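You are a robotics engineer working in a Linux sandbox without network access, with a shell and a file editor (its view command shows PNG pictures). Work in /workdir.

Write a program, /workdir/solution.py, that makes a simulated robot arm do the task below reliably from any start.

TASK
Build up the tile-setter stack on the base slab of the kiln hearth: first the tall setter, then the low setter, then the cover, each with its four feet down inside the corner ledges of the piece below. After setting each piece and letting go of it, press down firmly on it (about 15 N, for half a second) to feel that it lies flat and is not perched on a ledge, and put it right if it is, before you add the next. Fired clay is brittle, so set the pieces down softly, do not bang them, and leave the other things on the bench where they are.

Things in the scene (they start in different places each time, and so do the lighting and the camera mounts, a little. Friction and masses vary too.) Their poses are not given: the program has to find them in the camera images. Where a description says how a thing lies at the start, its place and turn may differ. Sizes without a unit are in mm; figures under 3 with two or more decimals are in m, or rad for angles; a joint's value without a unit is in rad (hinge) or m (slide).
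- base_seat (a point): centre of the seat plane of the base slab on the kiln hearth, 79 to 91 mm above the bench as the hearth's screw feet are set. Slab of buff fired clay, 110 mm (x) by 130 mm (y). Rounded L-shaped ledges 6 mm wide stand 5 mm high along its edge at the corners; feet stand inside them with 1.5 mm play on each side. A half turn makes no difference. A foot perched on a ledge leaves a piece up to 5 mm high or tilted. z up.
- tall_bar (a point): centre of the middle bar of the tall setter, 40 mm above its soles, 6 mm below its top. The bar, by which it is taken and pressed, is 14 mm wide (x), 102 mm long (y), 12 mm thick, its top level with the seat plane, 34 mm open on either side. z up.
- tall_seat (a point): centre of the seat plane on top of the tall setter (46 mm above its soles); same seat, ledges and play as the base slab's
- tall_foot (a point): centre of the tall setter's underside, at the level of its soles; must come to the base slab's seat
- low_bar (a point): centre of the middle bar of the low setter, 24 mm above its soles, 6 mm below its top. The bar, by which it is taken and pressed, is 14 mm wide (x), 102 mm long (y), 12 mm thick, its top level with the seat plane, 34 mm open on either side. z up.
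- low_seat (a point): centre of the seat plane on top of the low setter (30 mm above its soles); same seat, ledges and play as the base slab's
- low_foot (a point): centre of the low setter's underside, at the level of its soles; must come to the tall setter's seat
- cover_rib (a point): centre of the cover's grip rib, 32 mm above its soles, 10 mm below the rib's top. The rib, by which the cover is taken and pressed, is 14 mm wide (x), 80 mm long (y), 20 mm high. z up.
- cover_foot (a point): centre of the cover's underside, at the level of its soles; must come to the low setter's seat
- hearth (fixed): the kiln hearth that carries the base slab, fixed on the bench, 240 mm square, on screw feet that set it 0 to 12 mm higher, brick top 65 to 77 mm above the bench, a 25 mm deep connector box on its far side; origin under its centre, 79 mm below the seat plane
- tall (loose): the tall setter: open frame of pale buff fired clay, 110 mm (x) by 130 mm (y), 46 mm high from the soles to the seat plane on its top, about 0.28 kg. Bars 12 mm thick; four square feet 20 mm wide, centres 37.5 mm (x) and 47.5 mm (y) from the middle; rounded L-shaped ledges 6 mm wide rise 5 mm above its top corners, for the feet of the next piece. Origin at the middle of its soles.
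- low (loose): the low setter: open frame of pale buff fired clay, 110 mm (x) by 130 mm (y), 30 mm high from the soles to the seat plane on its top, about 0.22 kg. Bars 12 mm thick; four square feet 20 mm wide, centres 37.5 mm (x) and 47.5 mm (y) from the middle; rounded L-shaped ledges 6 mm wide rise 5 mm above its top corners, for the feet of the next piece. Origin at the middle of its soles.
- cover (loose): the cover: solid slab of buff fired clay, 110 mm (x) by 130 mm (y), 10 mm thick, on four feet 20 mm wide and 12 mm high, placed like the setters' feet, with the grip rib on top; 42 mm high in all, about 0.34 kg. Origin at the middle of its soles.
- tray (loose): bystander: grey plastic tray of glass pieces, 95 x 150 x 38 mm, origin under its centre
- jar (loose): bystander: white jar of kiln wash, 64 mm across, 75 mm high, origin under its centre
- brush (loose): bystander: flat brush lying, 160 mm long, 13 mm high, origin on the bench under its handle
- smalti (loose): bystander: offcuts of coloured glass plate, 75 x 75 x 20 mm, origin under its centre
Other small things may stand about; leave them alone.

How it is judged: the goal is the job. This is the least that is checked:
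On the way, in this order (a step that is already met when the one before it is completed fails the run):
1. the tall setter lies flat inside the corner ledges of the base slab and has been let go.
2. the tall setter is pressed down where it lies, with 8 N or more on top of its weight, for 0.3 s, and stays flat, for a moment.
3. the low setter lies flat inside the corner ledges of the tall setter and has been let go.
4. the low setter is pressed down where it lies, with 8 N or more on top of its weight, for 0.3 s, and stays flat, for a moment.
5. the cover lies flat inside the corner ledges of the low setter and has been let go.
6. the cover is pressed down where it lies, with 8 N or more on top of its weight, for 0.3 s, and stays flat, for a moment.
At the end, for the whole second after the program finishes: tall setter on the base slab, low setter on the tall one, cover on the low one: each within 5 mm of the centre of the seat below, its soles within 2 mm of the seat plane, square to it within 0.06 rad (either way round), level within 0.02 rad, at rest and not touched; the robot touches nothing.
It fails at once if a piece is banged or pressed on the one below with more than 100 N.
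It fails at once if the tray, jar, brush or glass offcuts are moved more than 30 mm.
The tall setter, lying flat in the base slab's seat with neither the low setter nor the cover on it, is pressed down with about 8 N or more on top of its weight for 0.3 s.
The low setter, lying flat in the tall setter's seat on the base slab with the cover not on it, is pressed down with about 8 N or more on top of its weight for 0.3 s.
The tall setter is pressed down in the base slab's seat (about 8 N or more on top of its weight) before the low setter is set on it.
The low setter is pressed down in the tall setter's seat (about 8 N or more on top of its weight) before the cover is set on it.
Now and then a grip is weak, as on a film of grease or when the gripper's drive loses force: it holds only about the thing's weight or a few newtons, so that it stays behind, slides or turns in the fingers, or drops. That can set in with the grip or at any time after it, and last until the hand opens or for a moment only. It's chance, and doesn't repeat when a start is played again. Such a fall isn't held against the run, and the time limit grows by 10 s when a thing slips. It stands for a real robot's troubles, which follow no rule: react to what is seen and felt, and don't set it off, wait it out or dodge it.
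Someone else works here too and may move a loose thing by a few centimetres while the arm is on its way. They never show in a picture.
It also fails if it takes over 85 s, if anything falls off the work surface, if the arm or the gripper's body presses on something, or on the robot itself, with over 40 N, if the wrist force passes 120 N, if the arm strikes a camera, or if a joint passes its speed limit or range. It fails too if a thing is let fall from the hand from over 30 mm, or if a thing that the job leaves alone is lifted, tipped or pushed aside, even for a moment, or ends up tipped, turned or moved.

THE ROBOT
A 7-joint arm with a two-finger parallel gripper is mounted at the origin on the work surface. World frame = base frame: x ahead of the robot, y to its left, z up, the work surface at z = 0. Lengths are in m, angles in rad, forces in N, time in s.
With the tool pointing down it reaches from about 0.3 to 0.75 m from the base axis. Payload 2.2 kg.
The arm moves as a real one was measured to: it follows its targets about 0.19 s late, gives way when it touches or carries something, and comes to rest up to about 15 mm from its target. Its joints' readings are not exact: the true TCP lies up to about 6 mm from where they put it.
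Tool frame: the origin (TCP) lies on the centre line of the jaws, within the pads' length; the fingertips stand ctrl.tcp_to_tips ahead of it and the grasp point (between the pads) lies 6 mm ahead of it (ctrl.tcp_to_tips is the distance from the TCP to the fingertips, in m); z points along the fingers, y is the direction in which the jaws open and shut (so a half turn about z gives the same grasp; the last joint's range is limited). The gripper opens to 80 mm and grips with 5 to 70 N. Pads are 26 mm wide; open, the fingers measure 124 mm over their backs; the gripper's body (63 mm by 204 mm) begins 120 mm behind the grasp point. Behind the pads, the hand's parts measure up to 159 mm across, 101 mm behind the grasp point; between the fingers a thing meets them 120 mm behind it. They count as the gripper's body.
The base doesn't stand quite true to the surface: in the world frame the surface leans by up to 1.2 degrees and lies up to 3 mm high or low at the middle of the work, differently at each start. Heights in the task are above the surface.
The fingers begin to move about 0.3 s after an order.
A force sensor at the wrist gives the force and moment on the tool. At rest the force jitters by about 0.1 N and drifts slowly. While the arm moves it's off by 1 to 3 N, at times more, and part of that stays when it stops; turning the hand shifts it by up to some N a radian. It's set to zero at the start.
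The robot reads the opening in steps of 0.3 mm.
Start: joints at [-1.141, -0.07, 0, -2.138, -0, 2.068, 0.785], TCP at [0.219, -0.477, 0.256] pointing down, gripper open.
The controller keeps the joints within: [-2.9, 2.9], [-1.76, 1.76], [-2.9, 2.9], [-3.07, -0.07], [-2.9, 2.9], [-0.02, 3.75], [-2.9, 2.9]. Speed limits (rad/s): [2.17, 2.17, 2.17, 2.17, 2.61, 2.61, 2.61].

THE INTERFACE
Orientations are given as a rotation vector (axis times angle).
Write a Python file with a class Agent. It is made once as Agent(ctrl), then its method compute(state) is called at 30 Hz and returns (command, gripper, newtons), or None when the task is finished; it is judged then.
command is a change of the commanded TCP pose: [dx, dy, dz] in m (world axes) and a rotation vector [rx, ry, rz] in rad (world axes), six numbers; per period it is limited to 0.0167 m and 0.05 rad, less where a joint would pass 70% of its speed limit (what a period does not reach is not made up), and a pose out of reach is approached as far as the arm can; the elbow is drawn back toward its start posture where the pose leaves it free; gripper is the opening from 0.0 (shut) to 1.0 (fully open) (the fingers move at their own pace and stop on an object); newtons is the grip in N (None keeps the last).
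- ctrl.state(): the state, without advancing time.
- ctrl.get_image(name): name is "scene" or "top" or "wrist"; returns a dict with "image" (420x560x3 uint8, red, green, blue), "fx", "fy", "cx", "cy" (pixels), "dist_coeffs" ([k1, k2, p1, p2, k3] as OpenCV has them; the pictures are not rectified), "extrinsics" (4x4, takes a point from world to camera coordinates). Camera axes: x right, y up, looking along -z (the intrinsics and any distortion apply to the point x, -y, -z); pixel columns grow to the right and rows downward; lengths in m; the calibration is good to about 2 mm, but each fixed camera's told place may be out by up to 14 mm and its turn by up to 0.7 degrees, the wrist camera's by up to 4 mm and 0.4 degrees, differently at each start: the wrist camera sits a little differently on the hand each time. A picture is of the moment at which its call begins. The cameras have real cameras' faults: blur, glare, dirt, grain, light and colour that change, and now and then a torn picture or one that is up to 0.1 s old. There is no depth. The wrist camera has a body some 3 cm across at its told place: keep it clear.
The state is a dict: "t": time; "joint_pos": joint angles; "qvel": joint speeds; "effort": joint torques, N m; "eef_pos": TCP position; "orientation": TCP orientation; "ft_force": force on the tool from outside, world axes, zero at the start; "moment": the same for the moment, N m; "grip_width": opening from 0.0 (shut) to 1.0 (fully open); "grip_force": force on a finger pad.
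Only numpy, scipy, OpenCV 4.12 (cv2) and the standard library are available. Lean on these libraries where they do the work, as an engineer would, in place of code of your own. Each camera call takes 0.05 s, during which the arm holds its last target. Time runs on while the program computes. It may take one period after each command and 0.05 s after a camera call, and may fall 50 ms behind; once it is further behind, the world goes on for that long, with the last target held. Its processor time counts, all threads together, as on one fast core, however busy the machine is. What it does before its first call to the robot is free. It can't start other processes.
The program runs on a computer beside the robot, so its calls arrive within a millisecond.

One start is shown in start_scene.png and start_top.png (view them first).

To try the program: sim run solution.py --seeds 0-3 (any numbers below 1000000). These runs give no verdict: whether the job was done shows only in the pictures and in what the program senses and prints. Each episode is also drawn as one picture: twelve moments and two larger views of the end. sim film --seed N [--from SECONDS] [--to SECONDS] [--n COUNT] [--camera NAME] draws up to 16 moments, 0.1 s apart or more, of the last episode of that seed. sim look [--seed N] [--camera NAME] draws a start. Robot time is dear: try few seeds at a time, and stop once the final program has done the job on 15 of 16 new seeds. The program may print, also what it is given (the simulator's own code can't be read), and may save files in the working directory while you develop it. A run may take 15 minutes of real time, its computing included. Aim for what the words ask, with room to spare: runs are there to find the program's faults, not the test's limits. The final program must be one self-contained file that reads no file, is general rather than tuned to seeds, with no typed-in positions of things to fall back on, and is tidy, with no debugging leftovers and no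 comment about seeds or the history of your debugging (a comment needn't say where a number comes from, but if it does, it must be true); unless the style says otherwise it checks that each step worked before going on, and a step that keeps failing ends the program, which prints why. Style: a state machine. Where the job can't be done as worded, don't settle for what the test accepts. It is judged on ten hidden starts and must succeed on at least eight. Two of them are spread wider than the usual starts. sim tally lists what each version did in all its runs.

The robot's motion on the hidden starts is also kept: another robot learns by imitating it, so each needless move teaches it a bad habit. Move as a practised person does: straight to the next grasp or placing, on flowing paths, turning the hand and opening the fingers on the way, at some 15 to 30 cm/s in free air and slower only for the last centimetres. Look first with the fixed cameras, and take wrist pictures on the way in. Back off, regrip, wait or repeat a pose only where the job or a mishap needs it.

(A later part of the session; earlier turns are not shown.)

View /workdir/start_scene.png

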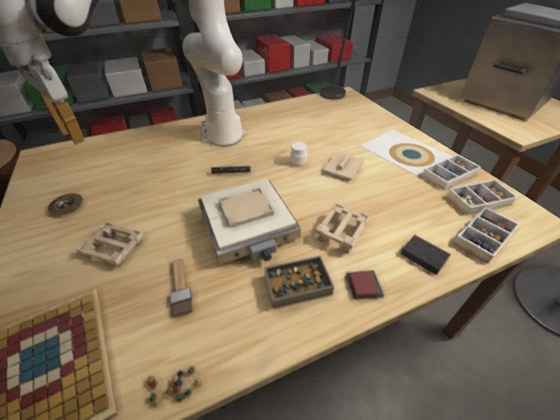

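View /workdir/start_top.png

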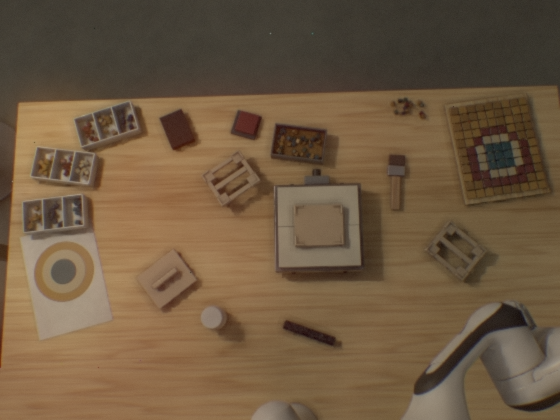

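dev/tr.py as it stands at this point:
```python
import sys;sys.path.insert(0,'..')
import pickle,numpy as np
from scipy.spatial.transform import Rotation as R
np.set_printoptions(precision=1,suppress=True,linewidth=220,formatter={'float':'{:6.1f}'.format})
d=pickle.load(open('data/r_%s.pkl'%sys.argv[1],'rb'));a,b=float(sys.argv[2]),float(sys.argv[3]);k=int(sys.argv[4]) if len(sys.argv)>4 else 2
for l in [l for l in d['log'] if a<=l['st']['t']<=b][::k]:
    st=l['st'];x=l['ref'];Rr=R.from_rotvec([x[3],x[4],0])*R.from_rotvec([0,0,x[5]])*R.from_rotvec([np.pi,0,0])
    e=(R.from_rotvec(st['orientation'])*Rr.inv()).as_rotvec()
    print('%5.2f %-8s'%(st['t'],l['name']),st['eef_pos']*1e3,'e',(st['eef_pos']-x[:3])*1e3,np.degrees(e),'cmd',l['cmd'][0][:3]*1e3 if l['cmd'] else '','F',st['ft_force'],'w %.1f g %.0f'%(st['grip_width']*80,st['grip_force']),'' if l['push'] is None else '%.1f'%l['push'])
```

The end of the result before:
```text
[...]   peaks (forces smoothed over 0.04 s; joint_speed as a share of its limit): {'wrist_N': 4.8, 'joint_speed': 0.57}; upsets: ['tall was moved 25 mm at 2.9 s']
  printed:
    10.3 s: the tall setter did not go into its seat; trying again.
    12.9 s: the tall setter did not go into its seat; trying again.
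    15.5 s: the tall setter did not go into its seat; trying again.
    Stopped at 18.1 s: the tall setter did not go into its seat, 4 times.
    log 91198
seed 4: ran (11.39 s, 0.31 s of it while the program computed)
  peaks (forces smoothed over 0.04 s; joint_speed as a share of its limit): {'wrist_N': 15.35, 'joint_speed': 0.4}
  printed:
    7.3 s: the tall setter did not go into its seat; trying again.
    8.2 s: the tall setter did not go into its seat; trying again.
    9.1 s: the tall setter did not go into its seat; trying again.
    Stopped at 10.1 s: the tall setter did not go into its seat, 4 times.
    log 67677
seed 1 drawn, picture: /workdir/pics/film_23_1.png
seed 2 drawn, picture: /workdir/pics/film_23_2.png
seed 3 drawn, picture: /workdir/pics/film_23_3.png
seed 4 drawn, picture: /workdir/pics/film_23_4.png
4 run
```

```bash
cd /workdir/dev; head -36 data/r_37168.txt; echo; head -36 data/r_91198.txt; echo; head -34 data/r_67677.txt; grep LIE data/r_33458.txt; python3 tr.py 37168 8.4 10.2;  python3 tr.py 67677 6.2 7.6
```

```text
0.00 == survey
0.42 == reach
3.60   piece True 0.57 [ -3.23 -12.63   5.82   0.24  -0.2    0.37] v [104.22 268.4  -85.32] z 5.9 tilt [-0.24 -0.31]
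3.88   piece True 0.59 [-0.11 -0.49 -0.11 -0.02  0.02  0.01] v [ 83.91 235.93 -82.91] z 5.7 tilt [-0.22 -0.29]
4.10   piece True 0.70 [-0.1  -0.52  0.57 -0.08  0.03 -0.01] v [ 20.32  36.08 -86.01] z 6.3 tilt [-0.19 -0.21]
4.32   piece True 0.70 [-0.12 -0.03  0.3   0.    0.    0.02] v [ 10.82  -4.01 -54.01] z 6.6 tilt [-0.18 -0.21]
4.53   piece True 0.69 [ 0.22  0.08  0.04  0.01 -0.04  0.02] v [-12.05  11.31 -91.09] z 6.7 tilt [-0.22 -0.22]
4.90 == grip
5.53 == carry
6.02   held False [0.31 0.32 0.38 0.35 0.3 ] [-0.88  0.   -1.36 -0.   -0.04  0.  ] free [-0.52 -0.23 -1.33 -0.05  0.59  0.01]
6.53   held False [0.28 0.26 0.32 0.35 0.27] [-0.88  0.   -1.36 -0.   -0.04  0.  ] free [-2.08 -0.3  -1.9  -0.08 -1.46 -0.02]
7.05   held False [0.33 0.35 0.35 0.33 0.24] [-0.88  0.   -1.36 -0.   -0.04  0.  ] free [-1.91  0.12 -3.55  0.05 -1.81 -0.03]
7.47   held False [0.37 0.37 0.38 0.37 0.3 ] [-0.88  0.   -1.36 -0.   -0.04  0.  ] free [-1.76 -0.12 -2.93 -0.03 -1.65  0.11]
7.47   hearth True 0.59 [-16.55   4.59   4.2    0.18   0.1    0.24] v [   5.09 -279.04   -4.08] tilt [-0.13 -0.17]
7.72   held False [0.29 0.3  0.36 0.35 0.34] [-0.88  0.   -1.36 -0.   -0.04  0.  ] free [-2.82 -0.27 -2.32 -0.07 -2.14 -0.14]
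7.72   hearth True 0.55 [ -1.53 -12.86   0.07  -0.94   0.71   0.8 ] v [  -6.75 -192.66  -30.28] tilt [0.58 0.77]
7.97   held False [0.31 0.31 0.4  0.39 0.33] [-0.88  0.   -1.36 -0.   -0.04  0.  ] free [-1.07 -0.34 -1.69 -0.14 -0.48  0.07]
7.97   hearth True 0.66 [ 1.09 -0.84  0.84 -0.02 -0.19 -0.11] v [-51.16  15.57 -21.19] tilt [0.39 0.79]
8.22   held False [0.25 0.27 0.36 0.39 0.3 ] [-0.88  0.   -1.36 -0.   -0.04  0.  ] free [-1.15 -0.14 -2.47 -0.09 -0.82  0.16]
8.22   hearth True 0.67 [-1.12  0.13 -0.82  0.21  0.02 -0.02] v [ -5.69 -36.64   5.61] tilt [0.41 0.59]
8.47   held False [0.26 0.26 0.38 0.38 0.33] [-0.88  0.   -1.36 -0.   -0.04  0.  ] free [-0.35 -0.04 -2.46 -0.08  0.05  0.17]
8.47   hearth True 0.69 [-0.03 -0.03 -0.18  0.16 -0.02 -0.04] v [-1.47 -7.45 -0.73] tilt [0.39 0.43]
8.72   held False [0.34 0.35 0.42 0.37 0.43] [-0.88  0.   -1.36 -0.   -0.04  0.  ] free [-1.48  0.03 -3.39 -0.04 -1.45  0.16]
8.72   hearth True 0.70 [-0.06 -0.05 -0.1   0.11 -0.03 -0.03] v [-0.68 -4.81  0.21] tilt [0.37 0.32]
8.97   held False [0.34 0.35 0.42 0.36 0.42] [-0.88  0.   -1.36 -0.   -0.04  0.  ] free [-1.08  0.08 -3.4  -0.02 -1.01  0.16]
8.97   hearth True 0.71 [-0.05 -0.03 -0.08  0.09 -0.02 -0.03] v [-1.95 -0.89 -1.16] tilt [0.35 0.22]
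8.97 == set_down
9.82   held False [0.37 0.38 0.37 0.37 0.38] [-0.88  0.   -1.36 -0.   -0.04  0.  ] free [-0.92 -0.22 -4.12  0.   -0.81  0.09]
9.82   hearth True 0.70 [-0.08 -0.03 -0.11  0.09  0.02 -0.02] v [-0.72  0.3   0.71] tilt [0.37 0.14]
9.82   LIE set_down [ 0.42 -1.07  2.84 -0.22 -0.08 -0.02] sup 0.70 tips -21.53 F [0.56 0.46 0.01]
9.82 == carry
10.30   held False [0.34 0.36 0.36 0.41 0.36] [-0.88  0.   -1.36 -0.   -0.04  0.  ] free [-1.08  0.21 -3.41 -0.06 -1.02  0.17]
10.30   hearth True 0.72 [ 0.03  0.03 -0.04  0.07 -0.02 -0.02] v [ 5.11 -6.02 29.67] tilt [0.35 0.06]
10.55   held False [0.34 0.34 0.42 0.37 0.42] [-0.88  0.   -1.36 -0.   -0.04  0.  ] free [-1.06  0.04 -3.3  -0.03 -0.99  0.16]
10.55   hearth True 0.73 [ 0.06 -0.06  0.01  0.07 -0.02 -0.03] v [-1.12  3.66 -0.37] tilt [ 0.33 -0.01]
10.80   held False [0.34 0.34 0.43 0.37 0.42] [-0.88  0.   -1.36 -0.   -0.04  0.  ] free [-1.4   0.   -3.32 -0.03 -1.35  0.14]

0.00 == survey
0.38 == reach
3.30   piece False 0.35 [0. 0. 0. 0. 0. 0.] v [145.79 243.76 -85.17] z -0.1 tilt [-0.06 -0.02]
3.58   piece True 0.64 [-11.83  39.32   3.73   0.09  -0.39   0.9 ] v [126.75 240.56 -84.44] z 3.7 tilt [-0.45 -0.12]
3.87   piece True 0.77 [ 0.17 -0.62  1.01  0.03 -0.14 -0.09] v [ 17.38  52.14 -87.94] z 4.7 tilt [-0.59 -0.16]
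4.08   piece True 0.77 [ 0.12 -0.03  0.3  -0.05 -0.11 -0.05] v [-14.6   63.07   7.57] z 5.0 tilt [-0.7 -0.1]
4.30   piece True 0.72 [ 0.15  0.01  0.16  0.02 -0.06 -0.04] v [-25.82  85.24 -12.48] z 5.1 tilt [-0.76 -0.12]
4.52   piece True 0.73 [ 0.1  -0.03  0.01  0.01 -0.05 -0.02] v [-10.02  27.77 -96.67] z 5.1 tilt [-0.8  -0.13]
4.88 == grip
5.52 == carry
6.00   held False [0.38 0.35 0.38 0.35 0.38] [-0.23  0.   -1.42 -0.   -0.04  0.  ] free [-0.69 -0.35 -2.78 -0.08 -0.82 -0.02]
6.52   held False [0.33 0.28 0.35 0.3  0.36] [-0.23  0.   -1.42 -0.   -0.04  0.  ] free [-1.69 -0.51 -2.67 -0.14 -1.59 -0.02]
7.03   held False [0.32 0.29 0.29 0.3  0.33] [-0.23  0.   -1.42 -0.   -0.04  0.  ] free [-0.93 -0.27 -3.39 -0.03 -1.3  -0.22]
7.55   held False [0.35 0.32 0.32 0.35 0.36] [-0.23  0.   -1.42 -0.   -0.04  0.  ] free [-1.09 -0.35 -3.51 -0.11 -1.68  0.08]
8.00   held False [0.33 0.31 0.35 0.33 0.31] [-0.23  0.   -1.42 -0.   -0.04  0.  ] free [-1.98 -0.21 -3.58 -0.06 -2.82  0.08]
8.00   hearth True 0.61 [-6.24  7.05  4.74 -0.52 -0.09  0.18] v [ -41.78 -157.84   -4.69] tilt [-0.32  0.6 ]
8.25   held False [0.33 0.3  0.35 0.32 0.33] [-0.23  0.   -1.42 -0.   -0.04  0.  ] free [-1.33 -0.18 -3.4  -0.11 -2.09  0.02]
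8.25   hearth True 0.73 [ 0.7  -1.6  -0.75  0.06 -0.19 -0.06] v [ -34.37 -124.32  -15.96] tilt [-0.51  0.54]
8.50   held False [0.28 0.29 0.29 0.32 0.31] [-0.23  0.   -1.42 -0.   -0.04  0.  ] free [-0.46 -0.27 -3.23 -0.07 -0.93 -0.16]
8.50   hearth True 0.74 [ 1.12 -1.52 -0.78  0.06 -0.05  0.21] v [ -36.6  -134.6   -28.54] tilt [-0.56  0.48]
8.75   held False [0.36 0.33 0.36 0.33 0.33] [-0.23  0.   -1.42 -0.   -0.04  0.  ] free [-0.5  -0.25 -3.51 -0.05 -1.09 -0.05]
8.75   hearth True 0.81 [ 0.34 -0.4   0.34  0.11 -0.05  0.06] v [ 5.6  41.63  3.06] tilt [-0.61  0.37]
9.00   held False [0.27 0.28 0.32 0.29 0.31] [-0.23  0.   -1.42 -0.   -0.04  0.  ] free [ 0.42 -0.03 -3.46 -0.04 -0.12 -0.03]
9.00   hearth True 0.82 [ 0.18 -0.26  0.04  0.03  0.02 -0.03] v [ 0.31 -5.01  0.45] tilt [-0.59  0.34]
9.25   held False [0.28 0.29 0.34 0.32 0.29] [-0.23  0.   -1.42 -0.   -0.04  0.  ] free [ 0.22 -0.16 -3.65 -0.02 -0.37 -0.03]
9.25   hearth True 0.82 [ 0.05 -0.02  0.05  0.02  0.01  0.  ] v [-3.72  1.6  -3.44] tilt [-0.58  0.32]
9.50   held False [0.3  0.3  0.34 0.32 0.3 ] [-0.23  0.   -1.42 -0.   -0.04  0.  ] free [-0.14 -0.26 -3.58 -0.06 -0.76 -0.03]
9.50   hearth True 0.82 [ 0.02  0.   -0.    0.02  0.01  0.  ] v [ 2.52 -1.04 -0.73] tilt [-0.56  0.3 ]
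9.50 == set_down
10.35   held False [0.35 0.34 0.32 0.35 0.32] [-0.23  0.   -1.42 -0.   -0.04  0.  ] free [ 0.65 -0.3  -3.67 -0.05  0.15 -0.15]
10.35   hearth True 0.80 [ 0.02  0.08 -0.03  0.01  0.05  0.01] v [ 0.5  -0.91 -0.2 ] tilt [-0.51  0.29]
10.35   LIE set_down [ 0.06  0.03  2.48  0.07 -0.03  0.14] sup 0.80 tips -21.94 F [-0.53 -0.39  1.43]
10.35 == carry
10.83   held False [0.3  0.3  0.34 0.32 0.31] [-0.23  0.   -1.42 -0.   -0.04  0.  ] free [-0.05  0.08 -1.78  0.02 -0.4   0.02]
10.83   hearth True 0.81 [ 0.   -0.02  0.02  0.01  0.02  0.  ] v [ 6.92 -1.34 31.34] tilt [-0.5   0.28]
11.08   held False [0.28 0.29 0.34 0.31 0.31] [-0.23  0.   -1.42 -0.   -0.04  0.  ] free [ 0.82 -0.06 -3.57 -0.02  0.31 -0.02]

0.00 == survey
0.49 == reach
1.68   piece True 0.51 [12.4  -3.53  5.52 -0.14  0.02  0.56] v [220.97 150.85 -98.45] z 5.4 tilt [0.04 0.18]
1.96   piece False 0.43 [0. 0. 0. 0. 0. 0.] v [ 254.98  149.28 -100.17] z 5.4 tilt [0.04 0.18]
2.24   piece True 0.64 [ 0.75 -2.12  1.55 -0.04  0.3   0.34] v [ 71.96  19.53 -90.86] z 7.0 tilt [0.33 0.21]
2.46   piece True 0.65 [ 0.11  0.13 -0.09  0.09  0.08  0.05] v [ -1.25  -4.26 -11.61] z 6.9 tilt [0.42 0.13]
2.67   piece True 0.66 [-0.08 -0.01  0.15  0.07  0.    0.02] v [  0.02   2.98 -29.73] z 7.0 tilt [0.42 0.06]
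2.89   piece True 0.63 [ 0.09  0.07  0.07  0.07 -0.01  0.  ] v [  1.16  -5.3  -99.85] z 7.1 tilt [ 0.4  -0.01]
3.26 == grip
3.89 == carry
4.38   held True [0.64 0.63] [-0.53  0.06 -1.14  0.04  0.04  0.  ] free [-1.22  0.14 -1.96  0.1  -1.09 -0.1 ]
4.89   held True [0.67 0.67] [-0.39  0.07 -1.23  0.02 -0.03 -0.11] free [-0.47  0.11 -1.51 -0.01 -0.38 -0.28]
5.41   held True [0.67 0.67] [-0.24  0.05 -1.35  0.01 -0.03 -0.12] free [-0.02  0.07 -1.56 -0.01  0.04 -0.18]
5.66   held True [0.62 0.62] [-0.14 -0.04 -1.33  0.    0.02 -0.07] free [-1.85 -0.1  -2.12  0.02 -2.03 -0.08]
5.66   hearth False 0.36 [0. 0. 0. 0. 0. 0.] v [ 16.12 128.09  -5.6 ] tilt [-0.1   0.04]
5.91   held True [0.67 0.68] [-0.08 -0.08 -1.19  0.02  0.04 -0.03] free [ 0.5  -0.11 -0.84  0.05  0.75 -0.02]
5.91   hearth False 0.43 [0. 0. 0. 0. 0. 0.] v [ 24.6  151.78 -35.8 ] tilt [-0.1   0.04]
6.16   held True [0.66 0.66] [-0.06 -0.15 -1.23  0.04 -0.01 -0.03] free [ 0.22 -0.23 -1.28  0.15  0.19 -0.  ]
6.16   hearth True 0.64 [18.36 -2.68 -2.39 -0.45 -0.1   1.23] v [  5.74 -15.78   2.97] tilt [-0.2   0.49]
6.41   held True [0.69 0.7 ] [-0.06 -0.2  -1.29  0.11 -0.02  0.03] free [ 0.25 -0.31 -1.25  0.29  0.34  0.11]
6.41   hearth True 0.62 [ 0.08  0.19 -0.33 -0.05 -0.02 -0.  ] v [ 8.9  -8.4   0.52] tilt [-0.22  0.53]
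6.66   held True [0.67 0.66] [-0.01 -0.22 -1.4   0.14  0.03  0.05] free [ 0.28 -0.35 -1.39  0.37  0.41  0.02]
6.66   hearth True 0.57 [-0.5  -0.01  0.08 -0.01  0.06 -0.03] v [66.25 -5.64 -5.56] tilt [-0.16  0.54]
6.91   held True [0.72 0.71] [-0.03 -0.22 -1.41  0.13  0.04  0.04] free [ 0.08 -0.3  -1.36  0.3   0.25  0.01]
6.91   hearth True 0.58 [-0.01 -0.02  0.01 -0.05 -0.05  0.  ] v [ 0.11 -0.04  1.79] tilt [-0.21  0.59]
6.91 == set_down
7.29   held True [0.7 0.7] [-0.03 -0.2  -1.45  0.11  0.07  0.03] free [ 0.19 -0.28 -1.36  0.28  0.44  0.05]
7.29   hearth True 0.58 [-0.09  0.03  0.05 -0.02 -0.03 -0.  ] v [-0.37  1.88  1.91] tilt [-0.24  0.61]
7.29   LIE set_down [-2.75 -0.8  14.27 -0.2   0.25  0.1 ] sup 0.58 tips -10.18 F [-3.67  1.01  6.18]
7.29 == carry
7.78   held True [0.7 0.7] [-0.05 -0.19 -1.39  0.11  0.07  0.02] free [ 0.21 -0.26 -1.26  0.26  0.46  0.  ]
7.78   hearth True 0.57 [ 0.02  0.09  0.09 -0.01 -0.01 -0.01] v [-0.45 -0.52  0.16] tilt [-0.26  0.63]
7.78 == set_down
8.22   held True [0.68 0.68] [-0.08 -0.2  -1.39  0.11  0.07  0.02] free [ 0.3  -0.28 -1.3   0.23  0.57  0.04]
7.34   LIE set_down [-0.93 -0.39  0.37 -0.07  0.09 -0.29] sup 0.77 tips -23.93 F [-0.35  0.35  0.16]
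10.22   LIE press [-0.96 -0.07  0.03  0.3   0.14 -0.06] sup 0.67 tips -0.70 F [ 0.32  0.01 14.31]
16.89   LIE set_down [-0.61  0.37  0.29  0.04  0.08 -0.03] sup 0.74 tips -23.05 F [ 0.02  0.08 -0.02]
19.77   LIE press [-1.31  0.42  0.72 -0.25  0.06  0.06] sup 0.64 tips -0.52 F [ 0.79 -0.49 14.35]
25.76   LIE set_down [-0.63  1.26 -0.24  0.18  0.05 -0.01] sup 0.76 tips -17.70 F [ 0.07  0.14 -0.39]
28.61   LIE press [-0.99  0.06 -0.21 -0.01 -0.01 -0.11] sup 0.67 tips -0.52 F [ 0.61 -0.15 14.48]
 8.42 carry    [ 524.2  -66.4  150.9] e [   0.7    1.0    0.5] [   0.2   -0.2   -0.0] cmd [   0.1    0.1    0.3] F [   0.2   -0.0   -2.9] w 11.4 g 45 
 8.53 carry    [ 523.5  -67.1  150.4] e [   0.6    0.2    0.5] [   0.0   -0.2    0.1] cmd [   1.3    0.2   -0.4] F [   0.0    0.3   -2.9] w 11.4 g 45 
 8.60 carry    [ 523.0  -67.5  150.0] e [   0.4   -0.1    0.3] [   0.0   -0.1    0.1] cmd [   0.5    0.1   -0.1] F [  -0.2   -0.0   -3.4] w 11.4 g 45 
 8.67 carry    [ 522.9  -67.7  150.0] e [   0.3   -0.3    0.3] [  -0.0   -0.1    0.1] cmd [  -0.2    0.0   -0.2] F [   0.0    0.0   -2.8] w 11.4 g 45 
 8.78 carry    [ 522.8  -68.0  150.0] e [   0.3   -0.5    0.4] [  -0.1   -0.1    0.1] cmd [  -0.0    0.1    0.3] F [  -0.2    0.0   -3.3] w 11.4 g 45 
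 8.85 carry    [ 522.8  -68.2  150.0] e [   0.3   -0.6    0.4] [  -0.2   -0.1    0.1] cmd [  -0.1    0.1    0.1] F [  -0.1    0.1   -3.0] w 11.4 g 45 
 8.92 set_down [ 522.8  -68.3  150.0] e [   0.3   -0.7    0.5] [  -0.2   -0.1    0.1] cmd [   0.3    0.3   -0.9] F [  -0.1   -0.0   -3.0] w 11.4 g 45 
 9.03 set_down [ 522.8  -68.5  150.0] e [   0.3   -0.8    0.5] [  -0.2   -0.1    0.1] cmd [   0.4    0.0   -2.2] F [  -0.3    0.2   -3.3] w 11.4 g 45 
 9.10 set_down [ 522.7  -68.7  150.0] e [   0.3   -0.9    0.6] [  -0.1   -0.1    0.1] cmd [  -0.3    0.3   -1.2] F [  -0.1    0.1   -3.1] w 11.4 g 45 
 9.17 set_down [ 522.6  -68.7  149.8] e [   0.2   -1.0    0.7] [  -0.2   -0.0    0.1] cmd [   0.2    0.2   -0.7] F [   0.1   -0.3   -2.9] w 11.4 g 45 
 9.23 set_down [ 522.0  -68.5  149.1] e [  -0.4   -0.7    0.8] [  -0.1    0.0    0.0] cmd [   0.2   -0.2   -0.6] F [   0.1    0.3   -2.9] w 11.4 g 45 
 9.30 set_down [ 521.4  -68.1  147.7] e [  -0.9   -0.3    0.7] [  -0.1    0.1    0.0] cmd [   0.2   -0.7   -0.7] F [  -0.0   -0.0   -2.9] w 11.4 g 45 
 9.37 set_down [ 521.1  -68.0  146.1] e [  -1.2   -0.1    0.6] [  -0.1    0.1    0.0] cmd [  -0.2    0.0   -0.9] F [  -0.3    0.5   -2.8] w 11.4 g 45 
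 9.43 set_down [ 521.2  -68.0  144.5] e [  -1.2   -0.1    0.5] [  -0.1    0.1    0.0] cmd [  -0.2    0.3   -0.9] F [   0.2    0.7   -2.5] w 11.4 g 45 
 9.50 set_down [ 521.4  -68.2  143.0] e [  -0.9   -0.3    0.4] [  -0.1    0.1    0.0] cmd [  -0.2    0.2   -0.9] F [  -0.2   -0.2   -3.1] w 11.4 g 45 
 9.57 set_down [ 521.6  -68.6  141.4] e [  -0.7   -0.7    0.3] [  -0.1    0.1   -0.0] cmd [   0.1   -0.1   -0.7] F [   0.2   -0.1   -2.9] w 11.4 g 45 
 9.63 set_down [ 521.7  -68.7  139.9] e [  -0.5   -0.8    0.2] [  -0.1    0.1   -0.0] cmd [  -0.2    0.1   -1.0] F [  -0.1   -0.5   -1.5] w 11.4 g 45 
 9.70 set_down [ 522.1  -68.9  139.1] e [   0.2   -0.1   -0.3] [  -0.0   -0.0   -0.0] cmd [  -0.7    0.1    0.2] F [  -0.1   -0.2    0.3] w 11.4 g 45 0.5
 9.77 carry    [ 522.4  -68.9  139.1] e [   0.4   -0.1    0.0] [  -0.0   -0.1   -0.0] cmd [   0.2    2.3    2.8] F [   0.7    0.0    0.6] w 11.4 g 45 
 9.88 carry    [ 522.4  -69.1  139.0] e [   0.4   -0.2   -0.0] [  -0.0   -0.1   -0.0] cmd [   1.1    1.0    3.5] F [   0.7    0.5    0.3] w 11.4 g 45 
 9.95 carry    [ 522.4  -69.0  139.1] e [   0.4   -0.2   -0.0] [  -0.0   -0.1   -0.0] cmd [   0.3    0.2    2.6] F [   0.7   -0.1   -0.1] w 11.4 g 45 
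10.02 carry    [ 522.6  -68.8  139.7] e [   0.6   -0.1   -0.4] [  -0.0   -0.1    0.0] cmd [   0.3   -0.2    1.0] F [  -0.0    0.3   -1.6] w 11.4 g 45 
10.08 carry    [ 522.5  -68.5  140.9] e [   0.5    0.0   -1.6] [  -0.1    0.0    0.0] cmd [   0.3   -0.1    0.4] F [  -0.2    0.3   -3.2] w 11.4 g 45 
10.15 carry    [ 522.3  -68.5  142.7] e [   0.1   -0.2   -3.1] [  -0.1    0.1    0.0] cmd [  -0.3   -0.1    0.1] F [  -0.4    0.2   -3.5] w 11.4 g 45 
 6.22 carry    [ 552.9  -40.5  148.3] e [   0.6    2.2    3.3] [   0.1   -0.2    0.3] cmd [   0.7   -3.3   -0.5] F [   1.0    1.5    2.2] w 11.4 g 45 
 6.29 carry    [ 553.0  -40.9  148.3] e [   0.8    1.8    3.5] [   0.1   -0.3    0.2] cmd [   2.3   -0.7   -0.7] F [   0.2    0.9    1.7] w 11.4 g 45 
 6.36 carry    [ 553.4  -41.1  148.4] e [   0.6    1.7    3.6] [   0.1   -0.3    0.2] cmd [   5.3   -0.1   -1.0] F [  -0.9    0.7    1.1] w 11.4 g 45 
 6.47 carry    [ 556.2  -42.4  148.3] e [  -0.2    0.9    4.0] [  -0.1   -0.4    0.1] cmd [   1.3   -0.4   -0.5] F [  -0.9    0.1    1.3] w 11.4 g 45 
 6.54 carry    [ 558.8  -43.0  148.1] e [  -1.3    0.7    4.3] [  -0.1   -0.3   -0.0] cmd [   1.2   -0.3   -0.7] F [  -0.7    0.7    2.0] w 11.4 g 45 
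 6.61 carry    [ 562.1  -43.5  147.8] e [  -1.9    0.7    4.6] [  -0.1   -0.3   -0.1] cmd [  -1.8    1.1    1.7] F [  -0.4    0.4    2.3] w 11.4 g 45 
 6.72 carry    [ 567.2  -44.7  144.1] e [  -1.9   -0.0    1.8] [  -0.1   -0.1   -0.0] cmd [   0.8    0.8    1.4] F [  -1.7    1.2   -1.0] w 11.4 g 45 
 6.79 carry    [ 567.5  -44.8  143.5] e [  -2.8   -0.0    1.4] [  -0.0    0.2   -0.0] cmd [  -0.5   -0.5    1.1] F [  -3.7    0.4    0.5] w 11.4 g 45 
 6.86 set_down [ 567.4  -44.7  143.3] e [  -3.2   -0.0    1.3] [  -0.0    0.2   -0.0] cmd [   0.3    2.6    0.0] F [  -4.3    0.8    3.0] w 11.4 g 45 
 6.97 set_down [ 567.5  -44.7  143.3] e [  -2.8    0.0    1.3] [  -0.1    0.2   -0.0] cmd [  -0.4   -0.2   -1.2] F [  -6.8    0.6    7.1] w 11.4 g 45 
 7.04 set_down [ 567.5  -44.7  143.2] e [  -2.7    0.0    1.3] [  -0.1    0.2    0.0] cmd [  -0.7   -2.7   -1.5] F [  -7.5    0.8    8.0] w 11.4 g 45 
 7.11 set_down [ 567.5  -44.8  143.2] e [  -2.7   -0.0    1.5] [  -0.1    0.2    0.0] cmd [  -0.5    0.4   -1.4] F [  -8.1    1.2    9.3] w 11.4 g 45 
 7.17 set_down [ 567.5  -44.8  143.2] e [  -0.0    0.0   -0.0] [  -0.0    0.0    0.0] cmd [  -0.3   -0.1    0.4] F [  -8.3    1.8   10.6] w 11.4 g 45 0.5
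 7.24 carry    [ 567.4  -44.7  143.2] e [  -0.1    0.0   -0.0] [  -0.1    0.0    0.0] cmd [   1.7    0.1    0.8] F [  -5.8    0.8    7.5] w 11.4 g 45 
 7.36 carry    [ 567.3  -44.7  143.2] e [  -0.2    0.0    0.0] [  -0.2    0.0    0.0] cmd [   0.5   -0.1    2.6] F [  -3.7    1.1    6.1] w 11.4 g 45 
 7.42 carry    [ 567.3  -44.7  143.2] e [  -0.2    0.0   -0.0] [  -0.1    0.0    0.0] cmd [   0.8    0.0    1.3] F [  -3.1    1.1    5.0] w 11.4 g 45 
 7.49 carry    [ 567.3  -44.7  143.4] e [  -0.4    0.0   -0.4] [  -0.2    0.1    0.0] cmd [   0.8    0.1   -0.1] F [  -1.1    1.0    0.1] w 11.4 g 45 
 7.56 carry    [ 567.4  -44.7  143.4] e [  -1.0   -0.0   -1.5] [  -0.2    0.2    0.0] cmd [   6.1    0.3   -4.6] F [  -1.5    1.0   -0.6] w 11.4 g 45
```

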